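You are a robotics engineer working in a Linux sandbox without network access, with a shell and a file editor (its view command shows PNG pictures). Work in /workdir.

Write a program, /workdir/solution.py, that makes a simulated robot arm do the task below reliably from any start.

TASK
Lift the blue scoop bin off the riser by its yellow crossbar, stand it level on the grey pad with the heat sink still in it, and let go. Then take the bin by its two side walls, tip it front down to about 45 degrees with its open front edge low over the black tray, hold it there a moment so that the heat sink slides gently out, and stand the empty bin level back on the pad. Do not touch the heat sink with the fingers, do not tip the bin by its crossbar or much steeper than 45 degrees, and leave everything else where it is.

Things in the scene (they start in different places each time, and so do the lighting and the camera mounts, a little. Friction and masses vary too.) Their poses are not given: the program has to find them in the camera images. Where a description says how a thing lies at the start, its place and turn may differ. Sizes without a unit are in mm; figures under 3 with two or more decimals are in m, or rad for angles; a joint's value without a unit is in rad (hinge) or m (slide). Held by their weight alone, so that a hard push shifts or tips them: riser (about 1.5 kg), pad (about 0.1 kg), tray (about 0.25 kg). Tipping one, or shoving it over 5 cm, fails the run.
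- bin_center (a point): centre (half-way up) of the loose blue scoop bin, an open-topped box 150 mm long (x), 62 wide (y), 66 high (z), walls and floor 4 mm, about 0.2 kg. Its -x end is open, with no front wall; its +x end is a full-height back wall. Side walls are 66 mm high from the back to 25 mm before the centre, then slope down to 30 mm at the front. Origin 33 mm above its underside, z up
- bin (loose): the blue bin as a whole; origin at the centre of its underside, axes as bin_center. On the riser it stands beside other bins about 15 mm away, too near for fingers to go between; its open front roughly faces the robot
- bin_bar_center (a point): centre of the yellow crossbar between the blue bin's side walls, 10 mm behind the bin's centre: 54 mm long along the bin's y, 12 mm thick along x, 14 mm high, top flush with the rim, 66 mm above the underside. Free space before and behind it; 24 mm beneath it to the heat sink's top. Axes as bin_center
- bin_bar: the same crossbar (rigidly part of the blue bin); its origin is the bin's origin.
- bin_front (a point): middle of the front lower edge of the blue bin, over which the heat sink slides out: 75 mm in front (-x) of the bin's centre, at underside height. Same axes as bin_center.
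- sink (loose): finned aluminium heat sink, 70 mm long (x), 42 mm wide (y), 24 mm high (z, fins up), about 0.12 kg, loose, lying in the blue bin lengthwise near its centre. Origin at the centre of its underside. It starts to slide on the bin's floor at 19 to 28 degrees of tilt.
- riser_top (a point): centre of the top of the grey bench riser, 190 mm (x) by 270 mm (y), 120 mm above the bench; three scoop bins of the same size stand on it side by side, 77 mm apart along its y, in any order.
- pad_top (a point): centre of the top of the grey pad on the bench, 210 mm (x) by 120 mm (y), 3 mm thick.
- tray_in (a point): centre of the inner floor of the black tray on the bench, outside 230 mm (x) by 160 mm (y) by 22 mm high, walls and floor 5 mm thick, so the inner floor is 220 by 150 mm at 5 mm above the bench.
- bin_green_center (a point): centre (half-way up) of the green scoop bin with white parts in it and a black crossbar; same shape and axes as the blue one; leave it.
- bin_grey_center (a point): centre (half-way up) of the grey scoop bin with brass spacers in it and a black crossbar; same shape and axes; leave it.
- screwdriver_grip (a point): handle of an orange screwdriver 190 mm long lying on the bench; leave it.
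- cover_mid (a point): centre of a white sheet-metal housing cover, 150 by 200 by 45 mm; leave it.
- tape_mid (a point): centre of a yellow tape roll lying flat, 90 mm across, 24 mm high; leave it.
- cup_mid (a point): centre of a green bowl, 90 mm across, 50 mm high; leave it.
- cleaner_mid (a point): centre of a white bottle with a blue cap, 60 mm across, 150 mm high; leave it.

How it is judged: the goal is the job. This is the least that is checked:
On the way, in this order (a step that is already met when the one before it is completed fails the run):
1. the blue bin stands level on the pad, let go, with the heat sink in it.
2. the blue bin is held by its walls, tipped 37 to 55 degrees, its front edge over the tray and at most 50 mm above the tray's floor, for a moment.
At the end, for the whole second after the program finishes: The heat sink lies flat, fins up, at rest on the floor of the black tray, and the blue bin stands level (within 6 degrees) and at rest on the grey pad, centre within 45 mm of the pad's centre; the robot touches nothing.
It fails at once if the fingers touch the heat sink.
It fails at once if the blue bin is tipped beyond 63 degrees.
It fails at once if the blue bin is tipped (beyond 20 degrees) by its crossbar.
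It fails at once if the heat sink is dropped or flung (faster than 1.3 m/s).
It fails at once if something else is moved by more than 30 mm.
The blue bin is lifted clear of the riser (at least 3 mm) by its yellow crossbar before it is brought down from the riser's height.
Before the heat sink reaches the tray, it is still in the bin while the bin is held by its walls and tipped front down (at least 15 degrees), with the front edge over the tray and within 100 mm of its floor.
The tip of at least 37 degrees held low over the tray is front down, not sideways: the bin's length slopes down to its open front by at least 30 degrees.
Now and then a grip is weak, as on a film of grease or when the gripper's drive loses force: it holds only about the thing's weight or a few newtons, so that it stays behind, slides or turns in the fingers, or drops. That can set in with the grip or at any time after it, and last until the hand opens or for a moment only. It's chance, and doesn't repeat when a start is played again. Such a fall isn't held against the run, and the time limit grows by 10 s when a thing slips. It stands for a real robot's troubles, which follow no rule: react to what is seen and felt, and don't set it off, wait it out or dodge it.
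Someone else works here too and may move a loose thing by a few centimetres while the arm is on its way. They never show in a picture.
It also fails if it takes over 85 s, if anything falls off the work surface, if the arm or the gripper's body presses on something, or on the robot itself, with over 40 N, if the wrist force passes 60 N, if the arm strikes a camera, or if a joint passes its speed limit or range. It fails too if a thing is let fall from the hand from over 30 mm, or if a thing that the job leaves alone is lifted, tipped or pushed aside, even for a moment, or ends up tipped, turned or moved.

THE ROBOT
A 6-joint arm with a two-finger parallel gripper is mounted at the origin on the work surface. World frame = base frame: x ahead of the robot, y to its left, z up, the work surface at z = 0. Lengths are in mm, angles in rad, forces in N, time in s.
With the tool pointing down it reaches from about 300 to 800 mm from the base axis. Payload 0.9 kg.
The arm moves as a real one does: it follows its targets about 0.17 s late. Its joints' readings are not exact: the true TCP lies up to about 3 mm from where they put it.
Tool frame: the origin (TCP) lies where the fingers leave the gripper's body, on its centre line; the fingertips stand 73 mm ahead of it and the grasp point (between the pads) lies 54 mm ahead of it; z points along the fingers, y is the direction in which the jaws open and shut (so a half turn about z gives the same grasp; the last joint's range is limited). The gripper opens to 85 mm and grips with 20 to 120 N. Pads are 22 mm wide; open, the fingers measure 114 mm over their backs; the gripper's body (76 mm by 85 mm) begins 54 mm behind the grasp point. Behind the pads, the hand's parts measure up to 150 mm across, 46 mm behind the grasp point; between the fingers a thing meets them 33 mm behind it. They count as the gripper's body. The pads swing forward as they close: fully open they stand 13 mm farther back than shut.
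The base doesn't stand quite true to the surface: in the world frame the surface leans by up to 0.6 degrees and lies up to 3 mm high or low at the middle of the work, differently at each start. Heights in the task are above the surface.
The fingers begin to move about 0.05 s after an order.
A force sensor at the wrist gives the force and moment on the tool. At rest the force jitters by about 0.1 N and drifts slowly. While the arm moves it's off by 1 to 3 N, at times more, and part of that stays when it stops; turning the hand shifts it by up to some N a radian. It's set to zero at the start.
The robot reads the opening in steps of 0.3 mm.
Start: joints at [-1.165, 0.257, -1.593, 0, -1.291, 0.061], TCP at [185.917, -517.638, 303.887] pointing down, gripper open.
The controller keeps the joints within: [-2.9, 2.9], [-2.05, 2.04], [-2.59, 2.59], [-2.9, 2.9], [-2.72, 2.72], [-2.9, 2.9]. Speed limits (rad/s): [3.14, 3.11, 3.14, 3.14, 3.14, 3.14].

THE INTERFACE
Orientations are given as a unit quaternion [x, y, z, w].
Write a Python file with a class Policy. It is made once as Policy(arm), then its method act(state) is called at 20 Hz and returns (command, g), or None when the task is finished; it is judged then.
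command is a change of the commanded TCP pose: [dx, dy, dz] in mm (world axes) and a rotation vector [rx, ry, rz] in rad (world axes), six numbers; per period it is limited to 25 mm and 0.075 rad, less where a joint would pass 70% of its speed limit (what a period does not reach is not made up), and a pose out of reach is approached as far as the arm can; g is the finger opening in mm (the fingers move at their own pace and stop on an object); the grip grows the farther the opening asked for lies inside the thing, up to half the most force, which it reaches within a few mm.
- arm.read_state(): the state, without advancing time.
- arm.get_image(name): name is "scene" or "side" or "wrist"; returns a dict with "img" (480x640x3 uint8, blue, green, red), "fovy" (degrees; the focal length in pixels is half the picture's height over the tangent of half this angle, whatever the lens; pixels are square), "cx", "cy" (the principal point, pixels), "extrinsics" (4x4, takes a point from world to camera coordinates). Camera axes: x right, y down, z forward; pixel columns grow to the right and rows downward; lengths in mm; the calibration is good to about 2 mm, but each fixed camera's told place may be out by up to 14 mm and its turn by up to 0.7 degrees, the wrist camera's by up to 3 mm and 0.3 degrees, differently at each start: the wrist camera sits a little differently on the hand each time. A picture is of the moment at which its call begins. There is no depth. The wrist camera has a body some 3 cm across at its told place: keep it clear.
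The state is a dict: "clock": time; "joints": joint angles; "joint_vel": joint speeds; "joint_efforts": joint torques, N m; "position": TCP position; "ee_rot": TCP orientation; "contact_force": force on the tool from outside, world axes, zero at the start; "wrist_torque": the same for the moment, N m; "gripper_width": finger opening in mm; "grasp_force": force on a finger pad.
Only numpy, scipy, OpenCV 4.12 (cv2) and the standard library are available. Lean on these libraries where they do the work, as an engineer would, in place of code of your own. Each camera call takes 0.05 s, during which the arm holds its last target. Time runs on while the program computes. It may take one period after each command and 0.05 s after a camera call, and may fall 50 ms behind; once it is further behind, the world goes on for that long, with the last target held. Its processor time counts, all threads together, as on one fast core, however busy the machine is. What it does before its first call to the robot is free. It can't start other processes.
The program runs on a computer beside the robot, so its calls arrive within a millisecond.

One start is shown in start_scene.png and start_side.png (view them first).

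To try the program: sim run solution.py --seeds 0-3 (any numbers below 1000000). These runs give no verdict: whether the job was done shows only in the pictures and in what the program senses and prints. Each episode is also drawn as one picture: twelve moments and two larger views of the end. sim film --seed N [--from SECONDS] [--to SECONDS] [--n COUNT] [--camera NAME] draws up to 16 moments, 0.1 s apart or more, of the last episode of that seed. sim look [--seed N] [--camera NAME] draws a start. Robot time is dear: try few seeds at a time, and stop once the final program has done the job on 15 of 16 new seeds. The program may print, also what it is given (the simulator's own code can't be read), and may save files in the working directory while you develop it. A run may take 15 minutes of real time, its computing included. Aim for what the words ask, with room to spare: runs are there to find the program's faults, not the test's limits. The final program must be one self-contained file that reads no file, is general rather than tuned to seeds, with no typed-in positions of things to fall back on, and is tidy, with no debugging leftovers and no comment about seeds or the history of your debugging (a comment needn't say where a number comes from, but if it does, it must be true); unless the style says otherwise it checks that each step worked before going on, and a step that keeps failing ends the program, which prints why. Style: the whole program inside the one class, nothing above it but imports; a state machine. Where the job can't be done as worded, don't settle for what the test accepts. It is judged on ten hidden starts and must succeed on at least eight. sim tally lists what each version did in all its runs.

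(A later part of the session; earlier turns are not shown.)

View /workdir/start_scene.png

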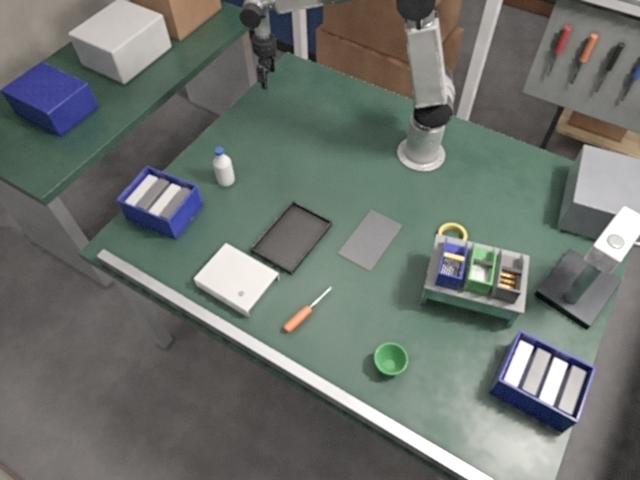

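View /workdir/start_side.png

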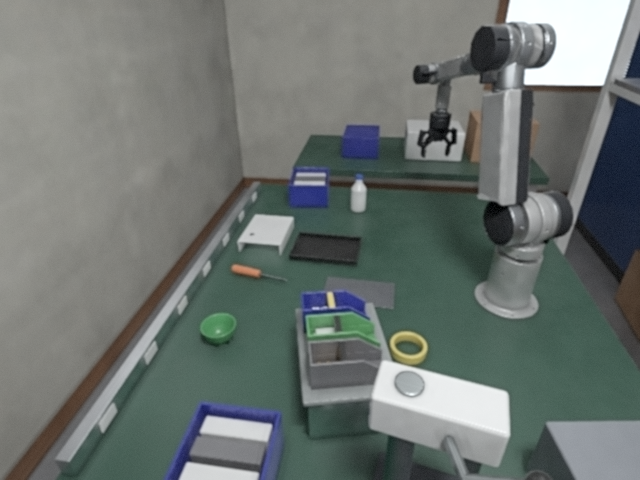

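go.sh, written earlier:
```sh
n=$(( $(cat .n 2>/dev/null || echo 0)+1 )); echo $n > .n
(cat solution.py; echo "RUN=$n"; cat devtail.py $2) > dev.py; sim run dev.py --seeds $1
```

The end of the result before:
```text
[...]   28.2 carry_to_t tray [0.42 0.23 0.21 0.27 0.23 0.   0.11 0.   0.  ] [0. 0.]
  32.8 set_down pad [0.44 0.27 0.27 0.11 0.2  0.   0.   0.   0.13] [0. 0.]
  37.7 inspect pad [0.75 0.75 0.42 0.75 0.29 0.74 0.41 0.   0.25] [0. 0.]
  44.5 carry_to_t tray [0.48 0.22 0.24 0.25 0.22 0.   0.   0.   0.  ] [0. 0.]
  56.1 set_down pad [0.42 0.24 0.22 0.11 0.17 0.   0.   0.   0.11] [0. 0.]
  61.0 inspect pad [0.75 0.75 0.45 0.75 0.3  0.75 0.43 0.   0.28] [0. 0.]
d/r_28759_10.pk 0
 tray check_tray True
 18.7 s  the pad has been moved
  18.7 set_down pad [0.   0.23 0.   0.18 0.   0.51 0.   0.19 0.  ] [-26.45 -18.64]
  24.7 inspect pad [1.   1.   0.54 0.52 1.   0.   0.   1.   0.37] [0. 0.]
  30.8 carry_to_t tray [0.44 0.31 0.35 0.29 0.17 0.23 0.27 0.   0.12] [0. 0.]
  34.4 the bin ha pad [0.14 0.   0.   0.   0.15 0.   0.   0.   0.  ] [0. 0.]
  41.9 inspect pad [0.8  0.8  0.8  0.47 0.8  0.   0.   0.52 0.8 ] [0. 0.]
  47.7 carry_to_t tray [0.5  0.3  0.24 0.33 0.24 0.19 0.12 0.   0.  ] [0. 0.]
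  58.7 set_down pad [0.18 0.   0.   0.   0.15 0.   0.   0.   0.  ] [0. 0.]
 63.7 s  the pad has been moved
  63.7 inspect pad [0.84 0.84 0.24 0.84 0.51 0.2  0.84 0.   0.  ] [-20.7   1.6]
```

```bash
cd /workdir; cat solution.py | head -520; awk 'length>100{print FILENAME":"FNR": "length}' solution.py
```

```bash
cd /workdir; tail -n +521 solution.py
```

```text
import itertools

import cv2
import numpy as np
from scipy.optimize import least_squares
from scipy.spatial.distance import cdist
from scipy.spatial.transform import Rotation


class Policy:
    """Fetches the blue bin by its crossbar, then pours its heat sink into the tray.

    A state machine: each state is a generator that yields one command per period
    and returns the name of the next state. Every release is followed by "inspect",
    which looks at the bin and picks the step still to be done; that also recovers
    from slips and drops. Poses are 4x4 matrices; units are mm, rad, N and s.
    """

    PERIOD = 0.05
    ATTEMPTS = 5                        # grips of each kind before giving up
    WORKSPACE = (550, 0), (350, 600)    # centre and half size of the bench within reach

    # The things, in their own frames.
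    PAD_SIZE, PAD_TOP = (210, 120), 3
    TRAY_SIZE, TRAY_RIM, TRAY_FLOOR = (230, 160), 22, 5
    RISER_SIZE, RISER_TOP = (190, 270), 120
    BIN_PROFILE = ((-75, 0), (75, 0), (75, 66), (-25, 66), (-75, 30))
    BIN_WIDTH, BIN_HEIGHT = 62, 66
    BAR_TOP = np.array([10.0, 0.0, 66.0])
    SHAFT_LENGTH = 92                   # of the screwdriver, beyond its handle
    LIP = np.array([-75.0, 0.0, 0.0])

    # The hand and its two grips. "point" is the grasp point in the bin's frame, "play"
    # how the bin can move between the pads (x, y, z, roll, pitch, yaw). The hand leans
    # back on the walls, which keeps the wrist from straightening as the bin tips.
    GRASP_DEPTH, FULL_OPENING = 54, 85
    GRIPS = {"crossbar": {"point": (10, 0, 61), "lean": 0, "width": 12, "opening": 44,
                          "play": (0.5, 6, 6, .08, .004, .004)},
             "walls": {"point": (6, 0, 50), "lean": np.radians(20), "width": 62, "opening": 85,
                       "play": (6, 0.5, 6, .004, .08, .004)}}
    HOVER = 60                          # above the grasp point, before closing in
    WRIST_TURN_LIMIT = 2.7
    SMALL_SLIP, LARGE_SLIP = 5, 14      # a slip between these is made up for by the arm

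    # Carrying and pouring.
    TRAVEL_HEIGHT = 340                 # of the empty hand's TCP
    CARRY_HEIGHT = 58                   # of the bin's underside, between pad and tray
    PAUSE_HEIGHT = 36                   # over the pad, for a last look before setting down
    GENTLE = 900                        # mm/s^2, at which the heat sink stays in place
    POUR_TILT, POUR_TIME = np.radians(45), 2.7
    LOW_TILT = np.radians(22)           # by this tilt the lip has come all the way down
    LIP_BEHIND_CENTRE = 32              # of the tray
    LIP_LOW, LIP_HIGH = 14, 36          # above the tray's floor; high clears the heat sink
    TOUCH_FORCE, BUMP_FORCE, FIRM_GRIP = 4.0, 12.0, 30.0

    def __init__(self, arm):
        cv2.setNumThreads(1)
        self.arm = arm
        self.now = arm.read_state()
        self.target = self.tool()
        self.opening = self.FULL_OPENING
        self.bin = self.pad = self.tray = None
        self.riser = None               # points along the riser's outline
        self.spot = None                # where on the pad the bin is to stand
        self.clutter = None             # points of small things on and around the pad
        self.held = None                # the bin's pose in the tool frame
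        self.held_at_first = None       # the same before any slip
        self.held_quality = None        # how well it fitted the picture then
        self.fallen = False
        self.grip_kind = None
        self.loaded = True              # the heat sink is in the bin
        self.staged = False             # the loaded bin has stood on the pad
        self.tipped = False             # the bin has been held at the pouring angle
        self.attempts = dict.fromkeys(self.GRIPS, 0)
        self.commands = self.run()

    def act(self, state):
        self.now = state
        return next(self.commands, None)

    def run(self):
        state = "survey"
        while state:
            self.say(state)
            state = yield from getattr(self, state)()

    def say(self, text):
        print(f"{self.now['clock']:5.1f} s  {text}")

    def give_up(self, reason):
        self.say(f"giving up: {reason}")

    # ------------------------------------------------------------------ states

    def survey(self):
        """Find things roughly with the fixed cameras, then tray and pad from above."""
        overviews = [self.view("scene"), self.view("side")]
        self.bin = self.spot_bin(overviews, self.RISER_TOP)
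        if self.bin is None:
            return self.give_up("the blue bin is not to be seen")
        self.tray, view = yield from self.locate_rectangle("tray", overviews)
        if self.tray is None:
            return self.give_up("the tray is not to be found")
        self.pad, view = yield from self.locate_rectangle("pad", overviews + [view])
        if self.pad is None:
            return self.give_up("the pad is not to be found")
        self.clutter = self.find_clutter(view)
        return "inspect"

    def inspect(self):
        """Look down on the free bin and decide what it needs next."""
        view = yield from self.locate_bin()
        if view is None:
            return self.give_up("the bin is not to be found standing upright")
        if self.riser is None:
            self.riser = self.locate_riser(view)
            self.spot = self.choose_spot()
        elif self.bin[2, 3] < self.RISER_TOP / 2:
            self.follow("pad", view)
        self.loaded = self.sink_in_bin(view, self.bin)
        on_pad = self.stands_on_pad()
        if not self.staged:
            if not self.loaded:
                return self.give_up("the heat sink is not in the bin")
            room = min(3, self.clearance(self.spot, clutter=False) - 6)
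            if not on_pad or self.clearance(self.bin, clutter=False) < room:
                return "grip_crossbar"
            self.staged = True
        if self.tipped and not self.loaded and on_pad:
            return "check_tray"
        return "grip_walls"

    def grip_crossbar(self):
        if self.tilt(self.bin) > np.radians(17):
            return self.give_up("the bin lies too steeply to be taken by its crossbar")
        return (yield from self.grip("crossbar", self.crossbar_turn(), "carry_to_pad"))

    def grip_walls(self):
        if abs(self.wrist_turn(self.bin)) > self.WRIST_TURN_LIMIT:
            return self.give_up("the bin faces a way that the wrist cannot follow")
        then = "return_to_pad" if self.tipped and not self.loaded else "carry_to_tray"
        return (yield from self.grip("walls", 0, then))

    def carry_to_pad(self):
        """Lift the bin by its crossbar, over its neighbours and down to the pad."""
        if not (yield from self.trial_lift()):
            return "put_back"
        start, spot = self.bin_in_hand(), self.spot
        height = max(start[2, 3], self.RISER_TOP + self.BIN_HEIGHT + 22)
        way = np.linspace(start[:2, 3], spot[:2, 3], 20)
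        if start[2, 3] < self.RISER_TOP / 2 and cdist(way, self.riser).min() > 80:
            height = max(start[2, 3], self.CARRY_HEIGHT)
        legs = [self.at_height(start, height), self.at_height(spot, height),
                self.shifted(spot, self.PAUSE_HEIGHT)]
        return "set_down" if (yield from self.carry(legs)) else "let_go"

    def carry_to_tray(self):
        """Bring the level bin over the tray, first to where the tray shows behind it."""
        if not (yield from self.trial_lift()):
            return "put_back"
        height = self.CARRY_HEIGHT - self.TRAY_FLOOR
        start, lookout = self.bin_in_hand(), self.pour_pose(0, height, back=-90)
        start = self.at_height(start, max(start[2, 3], lookout[2, 3]))
        if not (yield from self.carry([start, *self.detour(start, lookout), lookout], speed=300)):
            return "let_go"
        if not self.grip_sound(self.LARGE_SLIP):
            return "return_to_pad"
        self.follow("tray", self.view("wrist"))
        yield from self.carry([self.pour_pose(0, height)])
        return "pour" if self.grip_sound(self.LARGE_SLIP) else "return_to_pad"

    def pour(self):
        """Tip about the lip in one even sweep, lowering the lip early on, and hold."""
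        high = self.CARRY_HEIGHT - self.TRAY_FLOOR
        low = self.LIP_LOW if self.loaded else self.LIP_HIGH

        def path(time):
            tilt = self.POUR_TILT * self.ease(time / self.POUR_TIME)
            lip = high + (low - high) * self.ease(tilt / self.LOW_TILT)
            return self.pour_pose(tilt, lip) @ np.linalg.inv(self.held)

        slipped = self.every_few(lambda: self.slip() > self.LARGE_SLIP)
        if (yield from self.track(path, self.POUR_TIME, lambda: self.grip_lost() or slipped())):
            yield from self.wait(1.0)
            if self.slip() < np.inf:
                self.tipped |= abs(self.tilt(self.bin_in_hand()) - self.POUR_TILT) < np.radians(6)
        return "back_off"

    def back_off(self):
        """Draw the lip from under the heat sink, unless that still lies inside."""
        if not self.still_held():
            return "let_go"
        tilt = self.tilt(self.bin_in_hand())
        if not self.sink_in_bin(self.view("wrist"), self.bin_in_hand()):
            lip = self.LIP_LOW if self.loaded and tilt > np.radians(35) else self.LIP_HIGH
            yield from self.carry([self.pour_pose(tilt, lip, back=45),
                                   self.pour_pose(tilt, self.LIP_HIGH + 8, back=55)], speed=80)
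        return "return_to_pad"

    def return_to_pad(self):
        """Level the bin held by its walls and bring it over the pad."""
        if not self.still_held():
            return "let_go"
        start = self.bin_in_hand()
        height = self.spot[2, 3] + self.CARRY_HEIGHT
        level = self.pose(self.point(start, self.LIP), self.yaw(start)) @ self.pose(-self.LIP)
        level, over_pad = self.at_height(level, height), self.at_height(self.spot, height)
        legs = [level, *self.detour(level, over_pad), over_pad, self.shifted(self.spot, self.PAUSE_HEIGHT)]
        return "set_down" if (yield from self.carry(legs, speed=300, turn=0.8)) else "let_go"

    def set_down(self):
        """Stand the bin on the pad, going by how it now sits in the hand."""
        if self.still_held():
            self.follow("pad", self.view("wrist"))
            yield from self.carry([self.shifted(self.spot, self.PAUSE_HEIGHT - 8)], speed=120,
                                  settle=False)
            bumped = self.force_guard(self.BUMP_FORCE)
            if (yield from self.carry([self.shifted(self.spot, 9)], speed=50, guard=bumped)):
                yield from self.lower(19)
        return "let_go"

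    def put_back(self):
        """The trial lift failed: stand the bin where it stood and grip it afresh."""
        if self.still_held():
            yield from self.lower(min(self.bin_in_hand()[2, 3] - self.bin[2, 3], 12) + 2)
        self.held = None
        yield from self.set_opening(self.GRIPS[self.grip_kind]["opening"])
        return f"grip_{self.grip_kind}"

    def let_go(self):
        """Open the hand and draw it out along the fingers."""
        self.bin = self.bin_in_hand()
        self.bin[2, 3] = min(self.bin[2, 3], self.RISER_TOP)
        self.held = None
        yield from self.set_opening(self.GRIPS[self.grip_kind]["opening"])
        out = self.target @ self.pose((0, 0, -45))
        yield from self.move([out, self.at_height(out, max(out[2, 3], 270))], settle=False)
        return "inspect"

    def check_tray(self):
        yield from self.look_at(self.point(self.tray, (-25, 0, 0)), self.yaw(self.tray), 330)
        if not self.sink_in_tray(self.view("wrist")):
            return self.give_up("the heat sink is not seen lying flat in the tray")
        return self.say("done: the heat sink lies in the tray, the bin stands on the pad")

    # ---------------------------------------------------------------- handling

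    def grip(self, kind, turn, then):
        """Close in on the bin, watching that it stays put, and shut the fingers."""
        self.attempts[kind] += 1
        if self.attempts[kind] > self.ATTEMPTS:
            return self.give_up(f"gripping the bin by its {kind} keeps failing")
        grip = self.GRIPS[kind]
        grasp = (self.pose(grip["point"], turn, grip["lean"], np.pi)
                 @ self.pose((0, 0, -self.GRASP_DEPTH)))
        hover = grasp @ self.pose((0, 0, -self.HOVER))
        self.grip_kind, self.opening = kind, grip["opening"]
        goal = self.bin @ hover
        yield from self.move([self.at_height(goal, max(goal[2, 3], self.target[2, 3] - 80)), goal])
        seen = self.see_standing(12)
        if seen is None:
            return "inspect"
        self.bin = seen
        bumped = self.force_guard(self.BUMP_FORCE)
        moved = self.every_few(lambda: self.see_standing(7) is None)
        if (yield from self.move([self.bin @ hover, self.bin @ grasp], speed=90,
                                 watch=lambda: bumped() or moved())):
            yield from self.set_opening(max(grip["width"] - 14, 0))
            if abs(self.now["gripper_width"] - grip["width"]) < 4:
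                play = np.maximum(grip["play"], (6, 6, 6, 0, 0, 0))
                self.held, self.held_quality = self.see_held(np.linalg.inv(grasp), play, 0.65)
                self.held_at_first, self.fallen = self.held, False
                return then
        self.say("the grip missed")
        yield from self.set_opening(grip["opening"])
        yield from self.move([self.bin @ hover], speed=120)
        return "inspect"

    def see_standing(self, tolerance):
        """The free bin's pose as seen now, or None if it is not where it was."""
        seen, quality = self.fit_bin(self.view("wrist"), self.bin, (8, 8, 2, .01, .01, .08))
        if quality > 0.4 and self.bin_shift(seen, self.bin) < tolerance:
            return seen
        return self.say("the bin is not where it was")

    def see_held(self, expected, play, enough):
        """The bin's pose in the tool frame and the fit's quality; searches if need be."""
        view = self.view("wrist")
        fits = [self.fit_bin(view, view["tool"] @ expected, play)]
        if fits[0][1] < enough:
            pivot = view["tool"] @ self.pose((0, 0, self.GRASP_DEPTH))
            on_pivot = self.pose((0, 0, -self.GRASP_DEPTH)) @ expected
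            for swing in np.radians([0, -7, 7, -15, 15, -25, 25]):
                start = pivot @ self.pose((0, 0, 0), 0, swing) @ on_pivot
                fits += [self.fit_bin(view, self.shifted(start, rise), play)
                         for rise in (5, -6, -13, -20)]
                if max(quality for _, quality in fits) > enough:
                    break
        seen, quality = max(fits, key=lambda fit: fit[1])
        return np.linalg.inv(view["tool"]) @ seen, quality

    def slip(self):
        """Bring the bin's pose in the hand up to date; returns how far it has slipped."""
        if self.grip_lost():
            return np.inf
        seen, quality = self.see_held(self.held, self.GRIPS[self.grip_kind]["play"],
                                      0.8 * self.held_quality)
        if quality < 0.6 * self.held_quality:
            self.say("the bin is not seen in the hand")
            self.fallen = self.now["grasp_force"] < self.FIRM_GRIP
            return np.inf
        if self.bin_shift(seen, self.held) > 2.5:
            self.say(f"the bin has slipped by {self.bin_shift(seen, self.held):.0f} mm")
            self.held = seen
        return self.bin_shift(self.held, self.held_at_first)

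    def grip_lost(self):
        return self.fallen or self.now["gripper_width"] < self.GRIPS[self.grip_kind]["width"] - 6

    def still_held(self):
        self.slip()
        return not self.grip_lost()

    def grip_sound(self, tolerance):
        sound = self.slip() < tolerance and self.now["grasp_force"] > self.FIRM_GRIP
        if not sound:
            self.say("the grip is not to be trusted")
        return sound

    def trial_lift(self):
        """Raise the bin a little and check that it came along, firmly held."""
        yield from self.carry([self.shifted(self.bin_in_hand(), 12)], speed=60)
        return self.grip_sound(self.SMALL_SLIP)

    def lower(self, depth):
        """Creep down until the wrist feels the surface, then ease off."""
        step = 0.6
        touched = self.force_guard(self.TOUCH_FORCE)
        for _ in range(int(depth / step)):
            if touched() or self.grip_lost():
                break
            yield self.command(self.shifted(self.target, -step))
        if touched():
            lag = self.tool()[2, 3] - self.target[2, 3]
            yield self.command(self.shifted(self.target, 0.7 * lag))
        yield from self.wait(0.15)

    def force_guard(self, limit):
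        rest = np.array(self.now["contact_force"])
        return lambda: np.linalg.norm(self.now["contact_force"] - rest) > limit

    @staticmethod
    def every_few(check, periods=5):
        """Thin out a check that needs a picture, since each one halts the motion."""
        calls = itertools.count(1)
        return lambda: next(calls) % periods == 0 and check()

    # ---------------------------------------------------------------- planning

    def bin_in_hand(self):
        return self.target @ self.held

    def wrist_turn(self, pose):
        """About the last joint's angle, were the hand at this place and heading."""
        return self.wrap(np.arctan2(pose[1, 3], pose[0, 3]) - self.yaw(pose))

    def crossbar_turn(self):
        """The hand's turn on the bin; if it can, one with the camera away from the riser."""
        side = np.sign((self.riser.mean(0) - self.spot[:2, 3]) @ self.spot[:2, 1])
        turn = -side * np.pi / 2
        if abs(self.wrist_turn(self.bin @ self.pose((0, 0, 0), turn))) > self.WRIST_TURN_LIMIT:
            turn = -turn
        return turn

    def clearance(self, bin_pose, clutter=True):
        """Gap between the things around and a bin here with the open hand on its walls."""
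        def gap(points, middle, half_size):
            local = (points - bin_pose[:2, 3]) @ bin_pose[:2, :2] - (middle, 0)
            return self.box_distance(local, half_size).min(initial=np.inf)

        gaps = [gap(self.riser, 35, (110, 31)), gap(self.riser, 22, (42, 76))]
        if clutter:
            gaps += [gap(self.clutter["low"], 0, (75, 31)), gap(self.clutter["tall"], 0, (75, 31)),
                     gap(self.clutter["tall"], 5, (20, 58))]
        return min(gaps)

    def choose_spot(self):
        """The bin's place on the pad: square in the middle, unless something crowds it."""
        steps = range(-36, 37, 4)
        x, y, turn = np.array([(x, y, np.radians(degrees)) for x in steps for y in steps
                               for degrees in range(-72, 73, 8) if np.hypot(x, y) < 37]).T
        cos, sin = np.abs(np.cos(turn)), np.abs(np.sin(turn))
        overhang = np.maximum(np.abs(x) + 75 * cos + 31 * sin - self.PAD_SIZE[0] / 2,
                              np.abs(y) + 75 * sin + 31 * cos - self.PAD_SIZE[1] / 2)
        cost = 0.4 * np.maximum(overhang + 4, 0) + 0.08 * np.hypot(x, y) + 5 * np.abs(turn)
        best, least = self.pad, np.inf
        for i in np.argsort(cost):
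            if cost[i] >= least:
                break
            spot = self.pad @ self.pose((x[i], y[i], 0), turn[i])
            if abs(self.wrist_turn(spot)) < self.WRIST_TURN_LIMIT - np.pi / 2:
                gap = self.clearance(spot)
                total = cost[i] + max(16 - gap, 0) + 4 * max(7 - gap, 0)
                if total < least:
                    best, least = spot, total
        return best

    def detour(self, start, goal):
        """Stops for a low carry between two poses that keep it off the riser."""
        away = start[:2, 3] + goal[:2, 3] - 2 * self.riser.mean(0)
        away = np.r_[away / np.linalg.norm(away), 0]
        near = min(start, goal, key=lambda pose: self.clearance(pose, False))

        def tightest(stops):
            route = [start, *stops, goal]
            return min(self.clearance(self.pose(a[:3, 3] + u * (b[:3, 3] - a[:3, 3]),
                                                self.yaw(a) + u * self.wrap(self.yaw(b) - self.yaw(a))), False)
                       for a, b in zip(route, route[1:]) for u in np.linspace(0, 1, 12))

        options = [[]] + [[self.pose(near[:3, 3] + reach * away, self.yaw(near))] for reach in (60, 120)]
        return max(options, key=lambda stops: round(min(tightest(stops), 15) / 2))

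    def stands_on_pad(self):
        offset = (np.linalg.inv(self.pad) @ self.bin)[:3, 3]
        return (np.hypot(*offset[:2]) < 41 and abs(offset[2]) < 12
                and self.tilt(self.bin) < np.radians(5))

    def pour_pose(self, tilt, height, back=0):
        """The bin tipped front down, its lip at a height above the tray's floor."""
        lip = (self.LIP_BEHIND_CENTRE + back, 0, self.TRAY_FLOOR - self.TRAY_RIM + height)
        return self.tray @ self.pose(lip, 0, -tilt) @ self.pose(-self.LIP)

    # ------------------------------------------------------------------ motion

    def tool(self, state=None):
        state = state or self.now
        return self.matrix(Rotation.from_quat(state["ee_rot"]), state["position"])

    def command(self, goal):
        shift = goal[:3, 3] - self.target[:3, 3]
        turn = Rotation.from_matrix(goal[:3, :3] @ self.target[:3, :3].T).as_rotvec()
        self.target = goal
        return np.r_[shift, turn], self.opening

    def wait(self, seconds):
        for _ in range(round(seconds / self.PERIOD)):
            yield self.command(self.target)

    def set_opening(self, opening):
        self.opening = opening
        yield from self.wait(0.2)
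        for _ in range(20):
            before = self.now["gripper_width"]
            yield from self.wait(0.1)
            if abs(self.now["gripper_width"] - before) < 0.4:
                break

    def settle(self):
        yield from self.wait(0.2)
        for _ in range(12):
            if np.abs(self.now["joint_vel"]).max() < 0.012:
                break
            yield from self.wait(self.PERIOD)
        self.target = self.tool()

    def carry(self, bin_poses, guard=lambda: False, **options):
        """Move the held bin gently through the poses; False if it falls or guard() objects."""
        goals = [pose @ np.linalg.inv(self.held) for pose in bin_poses]
        return (yield from self.move(goals, pivot=self.point(self.held, self.LIP),
                                     acceleration=self.GENTLE,
                                     watch=lambda: self.grip_lost() or guard(), **options))

    def move(self, goals, speed=400, turn=1.2, acceleration=1600, pivot=(0, 0, 0),
             watch=None, settle=True):
        """Glide through tool poses, rounding the corners; False if watch() stops it."""
        flip = Rotation.from_euler("x", np.pi)

        def coordinates(pose):
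            angles = (Rotation.from_matrix(pose[:3, :3]) * flip).as_euler("ZYX")
            angles[0] = np.arctan2(pose[1, 3], pose[0, 3]) - self.wrist_turn(pose)
            return np.r_[self.point(pose, pivot), angles]

        knots = np.array([coordinates(pose) for pose in [self.target, *goals]])
        legs = np.diff(knots, axis=0)
        length, angle = np.linalg.norm(legs[:, :3], axis=1), np.linalg.norm(legs[:, 3:], axis=1)
        spans = np.max([1.5 * length / speed, np.sqrt(6 * length / acceleration),
                        1.5 * angle / turn, np.sqrt(6 * angle / 5)], axis=0) + 0.01
        starts = np.r_[0, np.cumsum(spans[:-1] - 0.25 * np.minimum(spans[:-1], spans[1:]))]

        def path(time):
            here = knots[0] + self.ease((time - starts) / spans) @ legs
            rotation = Rotation.from_euler("ZYX", here[3:]) * flip
            return self.matrix(rotation, here[:3] - rotation.apply(pivot))

        return (yield from self.track(path, (starts + spans).max(), watch, settle))

    def track(self, path, duration, watch, settle=True):
        """Follow path(time); if watch() objects, call the arm back to where it is."""
        for step in range(1, int(np.ceil(duration / self.PERIOD)) + 1):
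            yield self.command(path(step * self.PERIOD))
            if watch and watch():
                yield self.command(self.tool())
                yield from self.settle()
                return False
        if settle:
            yield from self.settle()
        return True

    def look_at(self, point, yaw, distance):
        """Hold the wrist camera over a point, which then shows above the fingers."""
        lean = -0.3
        camera = np.linalg.inv(self.tool()) @ np.linalg.inv(self.view("wrist")["extrinsics"])
        eye = np.array(point) + (0, 0, distance)
        goal = self.pose((0, 0, 0), yaw, lean, np.pi)
        goal[:3, 3] = eye - goal[:3, :3] @ camera[:3, 3]
        height = max(goal[2, 3], self.target[2, 3])
        if np.linalg.norm(goal[:2, 3] - self.target[:2, 3]) > 100:
            height = max(height, self.TRAVEL_HEIGHT)
        rise = self.at_height(self.target, max(self.target[2, 3], min(height, 290)))
        self.opening = self.FULL_OPENING
solution.py:208: 107
solution.py:417: 111
solution.py:420: 105
solution.py:767: 101
solution.py:875: 102
```

```text
        yield from self.move([rise, self.at_height(goal, height), goal])

    # ---------------------------------------------------------------- locating

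    def locate_rectangle(self, kind, overviews):
        """Try the best guesses from above; returns the pose and its picture."""
        for guess in self.search_rectangle(overviews, kind, *self.WORKSPACE):
            yield from self.look_at(guess[:3, 3], self.yaw(guess), 440)
            view = self.view("wrist")
            for start in self.search_rectangle([view], kind, guess[:2, 3], (170, 170)):
                pose, quality = self.fit_rectangle(view, kind, start)
                half_size = np.divide(self.rectangle(kind)[0], 2) - 16
                image, valid = self.plan_view(view, pose, half_size, 4)
                if quality > 0.8 and (self.plainness(image) * valid).mean() > 0.5:
                    return pose, view
        return None, None

    def follow(self, kind, view):
        """Check the pad's or tray's pose past the bin, in case someone has moved it."""
        known = getattr(self, kind)
        bin_pose = self.bin if self.held is None else view["tool"] @ self.held
        view = dict(view, free=view["free"].copy())
        shadow = self.project(view, self.point(bin_pose, self.bin_corners() * (1.04, 1.1, 1)))
        cv2.fillConvexPoly(view["free"], cv2.convexHull(shadow.astype(np.int32)), 0)
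        pose, quality = known, 0.0
        shifts = sorted(itertools.product((0, -24, 24), (0, -24, 24), (0,)), key=np.linalg.norm)
        for shift in shifts:            # a farther place must match more of the whole outline
            other, rating = self.fit_rectangle(view, kind, known @ self.pose(shift), least=1)
            if rating > quality + 0.06:
                pose, quality = other, rating
        if quality < 0.17 or np.linalg.norm(pose[:2, 3] - known[:2, 3]) < 9:
            return
        self.say(f"the {kind} has been moved")
        setattr(self, kind, self.at_height(pose, known[2, 3]))
        if kind == "pad":
            self.spot = self.choose_spot()

    def spot_bin(self, views, height):
        guesses = (self.guess_bin(view, height) for view in views)
        return next((guess for guess in guesses if guess is not None), None)

    def locate_riser(self, view):
        """Outline of the riser under the bin, whose middle is at one of three places."""
        fits = [self.fit_rectangle(view, "riser", self.bin @ self.pose((0, y, 0)))
                for y in (-77, 0, 77)]
        corners = self.point(max(fits, key=lambda fit: fit[1])[0], self.corners("riser"))
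        return np.linspace(corners, np.roll(corners, 1, 0), 50).reshape(-1, 3)[:, :2]

    def find_clutter(self, view):
        """Points of things near the pad: "tall" ones reach the fingers, "low" ones don't."""
        def points(mask, height):
            return self.back_project(view, np.argwhere(mask[::3, ::3])[:, ::-1] * 3, height)[:, :2]

        def blobs(mask):
            return cv2.morphologyEx(mask.astype(np.uint8), cv2.MORPH_OPEN, np.ones((5, 5)))

        blue, green, red = np.moveaxis(view["smooth"], -1, 0)
        bowl = points(blobs((green > 1.55 * red) & (green > 1.4 * blue) & (green > blue + 25)), 45)
        edges = cv2.Canny(red.astype(np.uint8), 50, 100) * view["free"]
        low = points(cv2.dilate(edges, np.ones((2, 2))), 12)
        off_pad = self.box_distance((low - self.pad[:2, 3]) @ self.pad[:2, :2],
                                    np.divide(self.PAD_SIZE, 2))
        low = low[(off_pad > 8) & (off_pad < 70)]

        # The screwdriver's shaft may reach over the pad; it is found from the handle.
        orange = blobs((red > 1.3 * green) & (red > blue + 45) & (green < 1.6 * blue + 10))
        count, labels, stats, _ = cv2.connectedComponentsWithStats(orange)
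        if count > 1 and stats[1:, cv2.CC_STAT_AREA].max() > 450:
            handle = points(labels == stats[1:, cv2.CC_STAT_AREA].argmax() + 1, 12)
            middle = handle.mean(0)
            axis = np.linalg.eigh(np.cov(handle.T))[1][:, 1]
            axis *= np.sign(axis @ (self.pad[:2, 3] - middle))
            neck = middle + axis * ((handle - middle) @ axis).max()
            shaft = np.linspace(neck, neck + axis * self.SHAFT_LENGTH, 24)
            beside = 3 * np.array([-axis[1], axis[0]])
            low = np.vstack([low, handle, shaft + beside, shaft - beside])
        return {"low": low, "tall": bowl[cdist(bowl, self.pad[None, :2, 3])[:, 0] < 190]}

    def locate_bin(self):
        """Measure the free bin's pose; returns the picture it was found in, or None."""
        heights = 0, self.RISER_TOP, self.RISER_TOP + self.BIN_HEIGHT
        for attempt in range(5):
            top = self.point(self.bin, (0, 0, self.BIN_HEIGHT))
            on_riser = self.bin[2, 3] > self.RISER_TOP / 2
            yaw = self.yaw(self.bin) - on_riser * np.pi / 2     # turned for the next grip
            azimuth = np.arctan2(top[1], top[0])
            yaw = azimuth + np.clip(self.wrap(yaw - azimuth), -2.3, 2.3)
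            yield from self.look_at(top, yaw, 270 + 20 * attempt)
            view = self.view("wrist")
            guesses = [self.guess_bin(view, height) for height in heights]
            about_face = self.pose(self.BAR_TOP, np.pi) @ self.pose(-self.BAR_TOP)
            fits = [self.fit_bin(view, guess @ flip, (15, 15, 30, .12, .12, .2), (20, 10, 5, 3))
                    for guess in guesses if guess is not None for flip in (np.eye(4), about_face)]
            seen, quality = max(fits, key=lambda fit: fit[1], default=(None, 0))
            if quality > 0.55:
                if self.tilt(seen) < np.radians(4):
                    level = self.pose(seen[:3, 3], self.yaw(seen))
                    seen = self.fit_bin(view, level, (15, 15, 30, .003, .003, .2))[0]
                off_centre = np.linalg.norm(seen[:3, 3] - self.bin[:3, 3])
                self.bin = seen
                if off_centre < 60:
                    return view
            else:
                cameras = ("side", "scene") if attempt % 2 else ("scene", "side")
                guess = self.spot_bin(map(self.view, cameras), heights[attempt // 2 % 2])
                self.bin = self.bin if guess is None else guess
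        return None

    # ------------------------------------------------------------------ vision

    def view(self, name):
        """A picture with its focal length and, for the wrist, the pixels the hand hides."""
        state = self.arm.read_state()
        view = dict(self.arm.get_image(name), tool=self.tool(state))
        view["focal"] = view["img"].shape[0] / 2 / np.tan(np.radians(view["fovy"]) / 2)
        view["smooth"] = cv2.GaussianBlur(view["img"], (0, 0), 1.0).astype(np.float32)
        view["free"] = np.ones(view["img"].shape[:2], np.uint8)
        if name == "wrist":
            jaw = state["gripper_width"] / 2
            tip = 75 - 13 * (jaw / 42.5) ** 2
            for side in (-1, 1):
                finger = itertools.product((-13, 13), (jaw - 2, jaw + 14), (0, tip))
                links = [(x, y, z) for x in (-20, 20) for y, z in (
                    (jaw - 1, tip - 49), (jaw + 28, tip - 49), (jaw + 48, -20), (8, -20))]
                for part in (list(finger), links):
                    corners = self.point(view["tool"], np.array(part) * (1, side, 1))
                    hull = cv2.convexHull(self.project(view, corners).astype(np.int32))
                    cv2.fillConvexPoly(view["free"], hull, 0)
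            view["free"][420:] = 0
        return view

    def project(self, view, points):
        local = self.point(view["extrinsics"], points)
        depth = np.maximum(local[..., 2:], 1.0)
        return local[..., :2] / depth * view["focal"] + (view["cx"], view["cy"])

    def silhouette(self, view, points):
        """Index pairs of the sides of the points' convex hull in the picture."""
        pixels = self.project(view, points).astype(np.float32)
        hull = cv2.convexHull(pixels, returnPoints=False).ravel()
        return zip(hull, np.roll(hull, -1))

    def back_project(self, view, pixels, height):
        camera = np.linalg.inv(view["extrinsics"])
        rays = np.c_[(pixels - (view["cx"], view["cy"])) / view["focal"], np.ones(len(pixels))]
        rays = rays @ camera[:3, :3].T
        return camera[:3, 3] + rays * (height - camera[2, 3]) / rays[:, 2:]

    @staticmethod
    def sample(image, pixels):
        return cv2.remap(image, pixels.astype(np.float32), None, cv2.INTER_LINEAR)

    def plan_view(self, view, frame, half_size, step):
        """The picture laid out on a frame's xy plane (rows along x), and its valid part."""
        xs, ys = (np.arange(-half, half + step / 2, step) for half in half_size)
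        grid = np.stack(np.meshgrid(xs, ys, [0.0], indexing="ij"), -1)[:, :, 0]
        pixels = self.project(view, self.point(frame, grid))
        return self.sample(view["smooth"], pixels), self.sample(view["free"], pixels) > 0

    @staticmethod
    def blueness(image):
        """High on the bin, about zero on grey and on the bench, low on the crossbar."""
        return image[..., 0] - (image[..., 1] + image[..., 2]) / 2

    @staticmethod
    def tones(image):
        """Log brightness and relative greenness, scaled so that 1 is a clear step."""
        grey = image.mean(-1) + 8
        green = (image[..., 1] - (image[..., 0] + image[..., 2]) / 2) / grey
        return np.stack([np.log(grey) / 0.2, green / 0.1], -1)

    def guess_bin(self, view, height):
        """Rough pose of a bin standing at a height, from the yellow blob amid blue."""
        image = view["smooth"]
        blueness = self.blueness(image) / (image.mean(-1) + 30)
        green_to_red = image[..., 1] / (image[..., 2] + 1)
        yellow = (blueness < -0.11) & (green_to_red > 0.75) & (green_to_red < 1.14)
        blue = blueness > 0.15
        count, labels, stats, _ = cv2.connectedComponentsWithStats(yellow.astype(np.uint8))
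        best, most_blue = None, 0.15
        for label in np.flatnonzero(stats[1:count, cv2.CC_STAT_AREA] >= 15) + 1:
            pixels = np.argwhere(labels == label)[:, ::-1]
            points = self.back_project(view, pixels, height + self.BIN_HEIGHT - 2)
            centre = points.mean(0)
            spread, axes = np.linalg.eigh(np.cov(points[:, :2].T))
            if not (22 < np.sqrt(12 * spread[1]) < 130 and 250 < np.hypot(*centre[:2]) < 900):
                continue
            yaw = np.arctan2(axes[1, 0], axes[0, 0])
            yaw += np.pi * (axes[:, 0] @ centre[:2] < 0)
            guess = self.pose(centre + (0, 0, 2), yaw) @ self.pose(-self.BAR_TOP)
            walls = list(itertools.product(range(-50, 71, 10), (-29, -25, 25, 29), (45, 60)))
            spots = self.project(view, self.point(guess, walls))[None]
            share = self.sample(blue.astype(np.float32), spots).mean()
            if share > most_blue:
                best, most_blue = guess, share
        return best

    def plainness(self, image):
        """1 where a plan view is even and grey, 0 where coloured, negative where busy."""
        light = self.tones(image)[..., 0]
        calm = cv2.morphologyEx(light, cv2.MORPH_GRADIENT, np.ones((3, 3))) < 0.8
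        colour = np.ptp(image, axis=-1) / (image.mean(-1) + 8)
        return np.where(calm, np.clip(1.6 - 10 * colour, 0, 1), -0.7)

    def search_rectangle(self, views, kind, centre, half_size):
        """Likely poses of the pad or the tray in a region of the bench, best first."""
        found = [hit for view in views for hit in self.scan(view, kind, centre, half_size)]
        poses = []
        for _, pose in sorted(found, key=lambda hit: -hit[0]):
            if all(np.linalg.norm(pose[:3, 3] - other[:3, 3]) > 80 for other in poses):
                poses.append(pose)
        return poses[:3]

    def scan(self, view, kind, centre, half_size):
        """For each heading, the best score and pose of a plain rectangle with clear edges."""
        size, height = self.rectangle(kind)
        step = 4
        image, valid = self.plan_view(view, self.pose((*centre, height)), half_size, step)
        tones = self.tones(image)
        tones[..., 1] /= max(np.median(tones[..., 1][valid]), 0.5)
        white = tones[..., 0] > np.median(tones[..., 0][valid]) + 2.4    # the cover, or glare
        inside = (self.plainness(image) - 0.5 * white) * valid
        if self.tray is not None:
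            cells = np.stack(np.indices(valid.shape), -1) * step + np.subtract(centre, half_size)
            local = (cells - self.tray[:2, 3]) @ self.tray[:2, :2]
            inside[self.box_distance(local, np.divide(self.TRAY_SIZE, 2)) < 0] = -1
        planes = np.dstack([tones, inside, valid]).astype(np.float32)
        middle = (np.array(valid.shape[::-1]) - 1) / 2
        along, across = (round(side / 2 / step) for side in size)
        canvas = max(valid.shape)
        for degrees in range(-90, 90, 4):
            spin = cv2.getRotationMatrix2D(middle, -degrees, 1)
            spin[:, 2] += (canvas - 1) / 2 - middle
            turned = cv2.warpAffine(planes, spin, (canvas, canvas))
            sides = []
            for axis, reach, window in ((0, along, (2 * across, 1)), (1, across, (1, 2 * along))):
                ahead, behind = np.roll(turned, -1, axis), np.roll(turned, 1, axis)
                change = (ahead - behind)[..., :2] * (ahead[..., 3:] * behind[..., 3:] > 0.99)
                for sign in (-1, 1):
                    lighter, greener = np.moveaxis(np.clip(sign * change, -1, 1), -1, 0)
                    edge = ((lighter if kind == "tray" else np.abs(lighter)) + greener) / 2
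                    sides.append(np.roll(cv2.blur(edge, window), -sign * reach, axis))
            score = (2 * cv2.blur(turned[..., 2], (2 * across - 7, 2 * along - 7))
                     + 0.5 * np.sum(sides, 0) + 2 * np.min(sides, 0))
            _, peak, _, place = cv2.minMaxLoc(score)
            column, row = (cv2.invertAffineTransform(spin) @ (*place, 1) - middle) * step
            yield peak, self.pose((centre[0] + row, centre[1] + column, height), np.radians(degrees))

    def rectangle(self, kind):
        return {"pad": (self.PAD_SIZE, self.PAD_TOP), "tray": (self.TRAY_SIZE, self.TRAY_RIM),
                "riser": (self.RISER_SIZE, self.RISER_TOP)}[kind]

    def corners(self, kind):
        signs = np.array([(-1, -1, 0), (1, -1, 0), (1, 1, 0), (-1, 1, 0)])
        return signs * (*self.rectangle(kind)[0], 0) / 2

    def fit_rectangle(self, view, kind, start, least=0.5):
        """Refine the pose of a thing's rectangular top by its outline on the bench."""
        start = self.pose((*start[:2, 3], self.rectangle(kind)[1]), self.yaw(start))
        corners = self.corners(kind)
        if kind == "tray":
            corners = np.vstack([corners, corners - (0, 0, self.TRAY_RIM)])

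        def outline(pose):
            return [(corners[i], corners[j], np.zeros(3), 1)
                    for i, j in self.silhouette(view, self.point(pose, corners))]

        def contrast(colours, _):
            change = np.gradient(self.tones(colours), axis=1)
            return 1.5 * np.minimum(np.abs(change[..., 0]), 0.3) + 4 * change[..., 1]

        return self.fit_edges(view, start, outline, contrast, 0.3,
                              (20, 20, 3, .002, .002, .1), (24, 10, 4), least)

    def bin_corners(self):
        half = self.BIN_WIDTH / 2
        return np.array([(x, y, z) for y in (-half, half) for x, z in self.BIN_PROFILE])

    def fit_bin(self, view, start, spread, ranges=(12, 6, 3)):
        """Refine the bin's pose by the edges of its blue body and yellow crossbar.

        Going outward, blueness falls at polarity 1 and rises at -1; at 0, a crease
        between two blue faces, any change will do.
        """
        body = self.bin_corners()
        bar = np.array([(x, 0, z) for x in (4, 16) for z in (52, 66)], float)
        reach = np.array([0, 22, 0])


        def outline(pose):
            eye = np.linalg.inv(view["extrinsics"] @ pose)[:3, 3]
            edges = [(body[2], body[7], body[2] * (0.9, 0, 1), int(eye[0] < 80))]
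            for i in (2, 3, 7, 8):
                crease = eye[1] * np.sign(body[i, 1]) > 36
                edges.append((body[i], body[i + 1], body[i] * (1, 0.9, 1), int(not crease)))
            for i, j in self.silhouette(view, self.point(pose, body)):
                if min(body[i, 2], body[j, 2]) == 0:
                    edges.append((body[i], body[j], body.mean(0), 1))
            if eye[0] < 30:
                lip = np.array([-75, 0, 4 * (eye[0] > -75)])
                edges.append((lip - reach, lip + reach, lip + (5, 0, 0), 1))
            bearing = np.arctan2(bar[:, 0] - eye[0], eye[2] - bar[:, 2])
            for corner in bar[[bearing.argmin(), bearing.argmax()]]:
                edges.append((corner - reach, corner + reach, bar.mean(0), -1))
            for y in (-27, 27):
                edges.append((np.array([4, y, 66]), np.array([16, y, 66]), self.BAR_TOP, -1))
            return edges

        def contrast(colours, polarity):
            bluer = np.gradient(self.blueness(colours), axis=1)
            lighter = np.gradient(colours.mean(-1), axis=1)
            return np.where(polarity == 0, np.hypot(bluer, lighter) * 1.5, -polarity * bluer)

        return self.fit_edges(view, start, outline, contrast, 3.0, spread, ranges)

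    def fit_edges(self, view, start, outline, contrast, threshold, spread, ranges, least=0.5):
        """Pull a model's edges onto the picture's, searching ever closer across them.

        outline(pose) lists (end, end, inner point, polarity); contrast() rates colour
        profiles that run outward; spread is the doubt in the start's x, y, z, roll,
        pitch and yaw. Returns the pose and the matching share of the outline in view,
        which counts as no less than the share `least` of the whole.
        """
        def pose_at(change):
            return start @ self.matrix(Rotation.from_rotvec(change[3:]), change[:3])

        change = np.zeros(6)
        for reach in ranges:
            pose = pose_at(change)
            points, normals, polarity = [], [], []
            for a, b, inner, sign in outline(pose):
                pa, pb, pc = self.project(view, self.point(pose, [a, b, inner]))
                normal = np.array([pb[1] - pa[1], pa[0] - pb[0]])
                length = np.linalg.norm(normal)
                count = int(np.clip(length / 6, 2, 30))
                points += list(np.linspace(a, b, count + 2)[1:-1])
                normals += [normal * np.sign(normal @ (pa - pc)) / max(length, 1e-6)] * count
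                polarity += [sign] * count
            points, normals, polarity = np.array(points), np.array(normals), np.array(polarity)
            pixels = self.project(view, self.point(pose, points))
            offsets = np.arange(-reach - 1, reach + 2)
            lines = pixels[:, None] + offsets[:, None] * normals[:, None]
            free = self.sample(view["free"], lines) > 0
            visible = free[:, reach - 2:reach + 5].all(1)
            rating = contrast(self.sample(view["smooth"], lines), polarity[:, None])
            rating *= cv2.erode(free.astype(np.uint8), np.ones((1, 3), np.uint8))
            middle = rating[:, 1:-1]
            crest = (middle >= rating[:, :-2]) & (middle >= rating[:, 2:])
            appeal = np.sqrt(np.maximum(middle, 0)) * (1 - 0.6 * np.abs(offsets[1:-1]) / reach)
            peak = (appeal * crest).argmax(1) + 1
            before, top, after = (rating[np.arange(len(peak)), peak + k] for k in (-1, 0, 1))
            good = visible & (top > threshold) & (top >= np.maximum(before, after))
            if good.sum() < 12:
                return start, 0.0
            fine = np.clip((after - before) / np.maximum(2 * (2 * top - before - after), 1e-6), -1, 1)
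            wanted = ((pixels * normals).sum(1) + offsets[peak] + fine)[good]

            def misfit(change):
                seen = self.project(view, self.point(pose_at(change), points[good]))
                return (seen * normals[good]).sum(1) - wanted

            def residuals(change):
                scale = reach / 4
                error = misfit(change) / scale
                return np.r_[np.sign(error) * np.sqrt(np.log1p(error ** 2)), 2 * change / spread]

            change = least_squares(residuals, change, x_scale=spread, method="lm",
                                   xtol=1e-3, ftol=1e-3, max_nfev=60).x
        matched = (np.abs(misfit(change)) < 1.8).sum()
        return pose_at(change), matched / max(visible.sum(), least * len(points))

    def sink_in_bin(self, view, bin_pose):
        """Whether a long stretch of the bin's floor is not blue but striped."""
        image, valid = self.plan_view(view, bin_pose @ self.pose((0, 0, 26)), (70, 14), 1.0)
        light = np.log(image[..., 1] + 20)
        ripple = np.abs(light - cv2.blur(light, (7, 1)))[:, 3:-3].mean(1)
        blue = (self.blueness(image) / (image.mean(-1) + 30)).mean(1)
        return ((ripple > 0.02) & (np.abs(blue) < 0.12) & valid.all(1)).sum() > 25

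    def sink_in_tray(self, view):
        """Whether bright fins fill a patch of the heat sink's plan size in the tray."""
        top = self.tray @ self.pose((0, 0, self.TRAY_FLOOR + 24 - self.TRAY_RIM))
        image, _ = self.plan_view(view, top, (112, 76), 1.0)
        fins = cv2.morphologyEx(image[..., 1], cv2.MORPH_TOPHAT, np.ones((9, 9))) > 12
        patch = np.pad(fins.astype(np.uint8), 10)
        for operation, size in ((cv2.MORPH_CLOSE, 7), (cv2.MORPH_OPEN, 17)):
            patch = cv2.morphologyEx(patch, operation, np.ones((size, size)))
        for contour in cv2.findContours(patch, cv2.RETR_EXTERNAL, cv2.CHAIN_APPROX_SIMPLE)[0]:
            width, length = sorted(cv2.minAreaRect(contour)[1])
            if 32 < width < 56 and 56 < length < 86:
                return True
        return False

    # ---------------------------------------------------------------- geometry

    @staticmethod
    def matrix(rotation, position):
        pose = np.eye(4)
        pose[:3, :3], pose[:3, 3] = rotation.as_matrix(), position
        return pose

    def pose(self, position, yaw=0.0, pitch=0.0, roll=0.0):
        return self.matrix(Rotation.from_euler("ZYX", (yaw, pitch, roll)), position)

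    @staticmethod
    def ease(progress):
        progress = np.clip(progress, 0, 1)
        return progress ** 2 * (3 - 2 * progress)

    def shifted(self, pose, rise):
        return self.pose((0, 0, rise)) @ pose

    def at_height(self, pose, height):
        return self.shifted(pose, height - pose[2, 3])

    def bin_shift(self, a, b):
        """How far apart two poses of the bin are, over its middle part."""
        marks = list(itertools.product((-40, 60), (-31, 31), (20, 66)))
        return np.linalg.norm(self.point(a, marks) - self.point(b, marks), axis=1).max()

    @staticmethod
    def box_distance(points, half_size):
        """Distance of 2D points from a centred rectangle, negative inside it."""
        beyond = np.abs(points) - half_size
        return np.linalg.norm(np.maximum(beyond, 0), axis=-1) + np.minimum(beyond.max(-1), 0)

    @staticmethod
    def point(pose, local):
        return np.asarray(local) @ pose[:3, :3].T + pose[:3, 3]

    @staticmethod
    def yaw(pose):
        return np.arctan2(pose[1, 0], pose[0, 0])

    @staticmethod
    def tilt(pose):
        return np.arccos(np.clip(pose[2, 2], -1, 1))

    @staticmethod
    def wrap(angle):
        return (angle + np.pi) % (2 * np.pi) - np.pi
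```

```bash
cd /workdir; cat > e.py <<'E'
exec(open('ed1.py').read())
rep('''        self.opening = self.FULL_OPENING
        self.bin = self.pad''','''        self.opening = self.FULL_OPENING
        self.camera = np.linalg.inv(arm.get_image("wrist")["extrinsics"] @ self.target)
        self.bin = self.pad''')
rep('''        camera = np.linalg.inv(self.tool()) @ np.linalg.inv(self.view("wrist")["extrinsics"])
''','')
rep("@ camera[:3, 3]\n        height = max(goal","@ self.camera[:3, 3]\n        height = max(goal")
between('    def back_off(self):','    def set_down','''    def back_off(self):
        """Draw the lip from under the heat sink, unless that still lies inside, and level."""
        if not self.still_held():
            return "let_go"
        tilt = self.tilt(self.bin_in_hand())
        legs = [self.pour_pose(0, self.CARRY_HEIGHT - self.TRAY_FLOOR)]
        if not self.sink_in_bin(self.view("wrist"), self.bin_in_hand()):
            lip = self.LIP_LOW if self.loaded and tilt > np.radians(35) else self.LIP_HIGH
            legs = [self.pour_pose(tilt, lip, back=45),
                    self.pour_pose(tilt, self.LIP_HIGH + 8, back=50), *legs]
        yield from self.carry(legs, speed=80, turn=0.8)
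        return "return_to_pad"

    def return_to_pad(self):
        """Bring the bin, held by its walls, back over the pad."""
        if not self.still_held():
            return "let_go"
        height = self.spot[2, 3] + self.CARRY_HEIGHT
        start, over_pad = (self.at_height(pose, height) for pose in (self.bin_in_hand(), self.spot))
        legs = [start, *self.detour(start, over_pad), over_pad,
                self.shifted(self.spot, self.PAUSE_HEIGHT)]
        return "set_down" if (yield from self.carry(legs, speed=300, turn=0.8)) else "let_go"

''')
rep('''                self.held, self.held_quality = self.see_held(np.linalg.inv(grasp), play, 0.65)
''','''                self.held, quality = self.see_held(np.linalg.inv(grasp), play, 0.65)
                self.held_quality = np.clip(quality, 0.5, 0.8)
''')
between('        def tightest(stops):','    def stands_on_pad','''        def between(a, b, share):
            return self.pose(a[:3, 3] + share * (b[:3, 3] - a[:3, 3]),
                             self.yaw(a) + share * self.wrap(self.yaw(b) - self.yaw(a)))

        def tightest(stops):
            route = [start, *stops, goal]
            return min(self.clearance(between(a, b, share), clutter=False)
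                       for a, b in zip(route, route[1:]) for share in np.linspace(0, 1, 12))

        sidesteps = [[self.pose(near[:3, 3] + reach * away, self.yaw(near))] for reach in (60, 120)]
        return max([[], *sidesteps], key=lambda stops: round(min(tightest(stops), 15) / 2))

''')
rep("self.clearance(pose, False))","self.clearance(pose, clutter=False))")
rep('''            yield peak, self.pose((centre[0] + row, centre[1] + column, height), np.radians(degrees))
''','''            position = centre[0] + row, centre[1] + column, height
            yield peak, self.pose(position, np.radians(degrees))
''')
rep('''            fine = np.clip((after - before) / np.maximum(2 * (2 * top - before - after), 1e-6), -1, 1)
''','''            fine = (after - before) / np.maximum(2 * (2 * top - before - after), 1e-6)
''')
rep("[0, 22, 0])\n\n\n","[0, 22, 0])\n\n")
rep("            for i in (2, 3, 7, 8):\n","            for i in (2, 3, 7, 8):      # the side walls' rims, level and sloping\n")
rep('''        gaps = [gap(self.riser, 35''','''        # Bin and camera make a long narrow box, the open hand a short wide one.
        gaps = [gap(self.riser, 35''')
rep("        self.fallen = False\n        self.grip_kind","        self.fallen = False             # the bin is neither seen nor felt in the hand\n        self.grip_kind")
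rep('''    def still_held(self):
''','''    def still_held(self):
        """Take in any slip; False if the bin has fallen out."""
''')
rep('''    def check_tray(self):
''','''    def check_tray(self):
        """The bin is back and empty: confirm that the heat sink lies in the tray."""
''')
rep("mm/s^2, at which the heat sink stays in place","acceleration with the bin in hand, mm/s^2")
open('solution.py','w').write(s)
E
python3 e.py; awk 'length>100' solution.py; rm d/r_*
cat > inj.py <<'E'

_Q=Policy
class Policy(_Q):
    t0=None; n=0
    def act(s,st):
        c=super().act(st)
        if c is None: return c
        if s.t0 is None and s.ph==INJ[0]: s.t0=st['clock']
        if s.t0 is not None and st['clock']-s.t0>INJ[1] and s.n<INJ[3]:
            s.n+=1; print('   INJECT',st['clock'],st['position']); return c[0],INJ[2]
        return c
E
python3 - <<'E'
for n,v in dict(a=("carry_to_pad",3.3,14,6),c=("pour",1.7,63,6)).items():
    open('/workdir/inj_%s.py'%n,'w').write('INJ=%r\n'%(v,)+open('/workdir/inj.py').read())
E
bash go.sh 106 inj_a.py; bash go.sh 104 inj_c.py
```

```text
seed 106: ran (20.66 s, 1.26 s of it while the program computed)
  peaks (forces smoothed over 0.04 s; joint_speed as a share of its limit): {'wrist_N': 7.99, 'joint_speed': 0.54}
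  printed:
      0.1 s  survey
      4.9 s  inspect
       pad [605.5  29.4   4.3  18.1  -0.    0. ] spot [ 0.  0.  0.  0.  0. -0.] clear 22
      7.9 s  grip_crossbar   bin [569.  392.5 123.1 -10.1  -0.1   0. ]
     11.2 s  carry_to_pad
       INJECT 14.5083 [616.   32.1 247.7]
       INJECT 14.5583 [616.   32.1 236.2]
       INJECT 14.6083 [616.2  32.2 225.1]
       INJECT 14.6583 [616.5  32.2 214.5]
       INJECT 14.7083 [616.6  32.2 204.3]
       INJECT 14.7583 [616.6  32.2 194.8]
     15.2 s  set_down
     15.2 s  let_go
     16.6 s  inspect
     19.2 s  giving up: the heat sink is not in the bin
    rec r_99390_12
seed 106 drawn, picture: /workdir/pics/film_22_106.png
1 run
seed 104: ran (58.68 s, 3.38 s of it while the program computed)
  peaks (forces smoothed over 0.04 s; joint_speed as a share of its limit): {'wrist_N': 23.85, 'joint_speed': 0.58}
  printed:
      0.1 s  survey
      5.0 s  inspect
       pad [448.2 -45.6   3.8   0.4  -0.    0. ] spot [-0.  0.  0.  0.  0.  0.] clear 57
      7.5 s  grip_crossbar   bin [441.1 429.8 123.6  26.3  -0.    0. ]
     10.7 s  carry_to_pad
     14.8 s  set_down
     17.0 s  let_go
     18.4 s  inspect
     21.0 s  grip_walls   bin [446.4 -46.3   4.5   0.4  -0.    0. ]
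     24.5 s  carry_to_tray
     28.3 s  pour
       INJECT 30.0833 [ 556.9 -224.1  147.5]
       INJECT 30.1333 [ 554.3 -224.1  148.1]
       INJECT 30.2333 [ 549.1 -224.5  150.9]
       INJECT 30.2833 [ 547.3 -224.8  152.2]
       INJECT 30.3333 [ 545.4 -224.9  152.9]
       INJECT 30.3833 [ 543.  -224.8  153.4]
     30.4 s  the bin is not seen in the hand
     31.3 s  back_off
     31.3 s  let_go
     32.6 s  inspect
     33.7 s  grip_walls   bin [ 578.4 -222.4   22.1    1.    16.9   -0.2]
     37.7 s  carry_to_tray
     38.6 s  the bin has slipped by 20 mm
     38.6 s  the grip is not to be trusted
     38.6 s  put_back
     40.5 s  grip_walls   bin [ 579.2 -221.3   20.5    1.3   16.9    0.1]
     43.4 s  carry_to_tray
     44.2 s  the bin has slipped by 13 mm
     44.2 s  the grip is not to be trusted
     44.2 s  put_back
     45.9 s  grip_walls   bin [ 579.8 -220.    20.2    1.2   16.6    0.1]
     48.9 s  carry_to_tray
     49.8 s  the bin has slipped by 21 mm
     49.8 s  the grip is not to be trusted
     49.8 s  put_back
     51.7 s  grip_walls   bin [ 581.3 -218.1   19.7   -0.1   16.2   -0.2]
     54.6 s  carry_to_tray
     55.5 s  the bin has slipped by 22 mm
     55.5 s  the grip is not to be trusted
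     55.5 s  put_back
     57.4 s  grip_walls   bin [ 581.8 -216.6   19.4   -0.2   16.    -0.2]
     57.4 s  giving up: gripping the bin by its walls keeps failing
    rec r_16079_13
seed 104 drawn, picture: /workdir/pics/film_23_104.png
1 run
```

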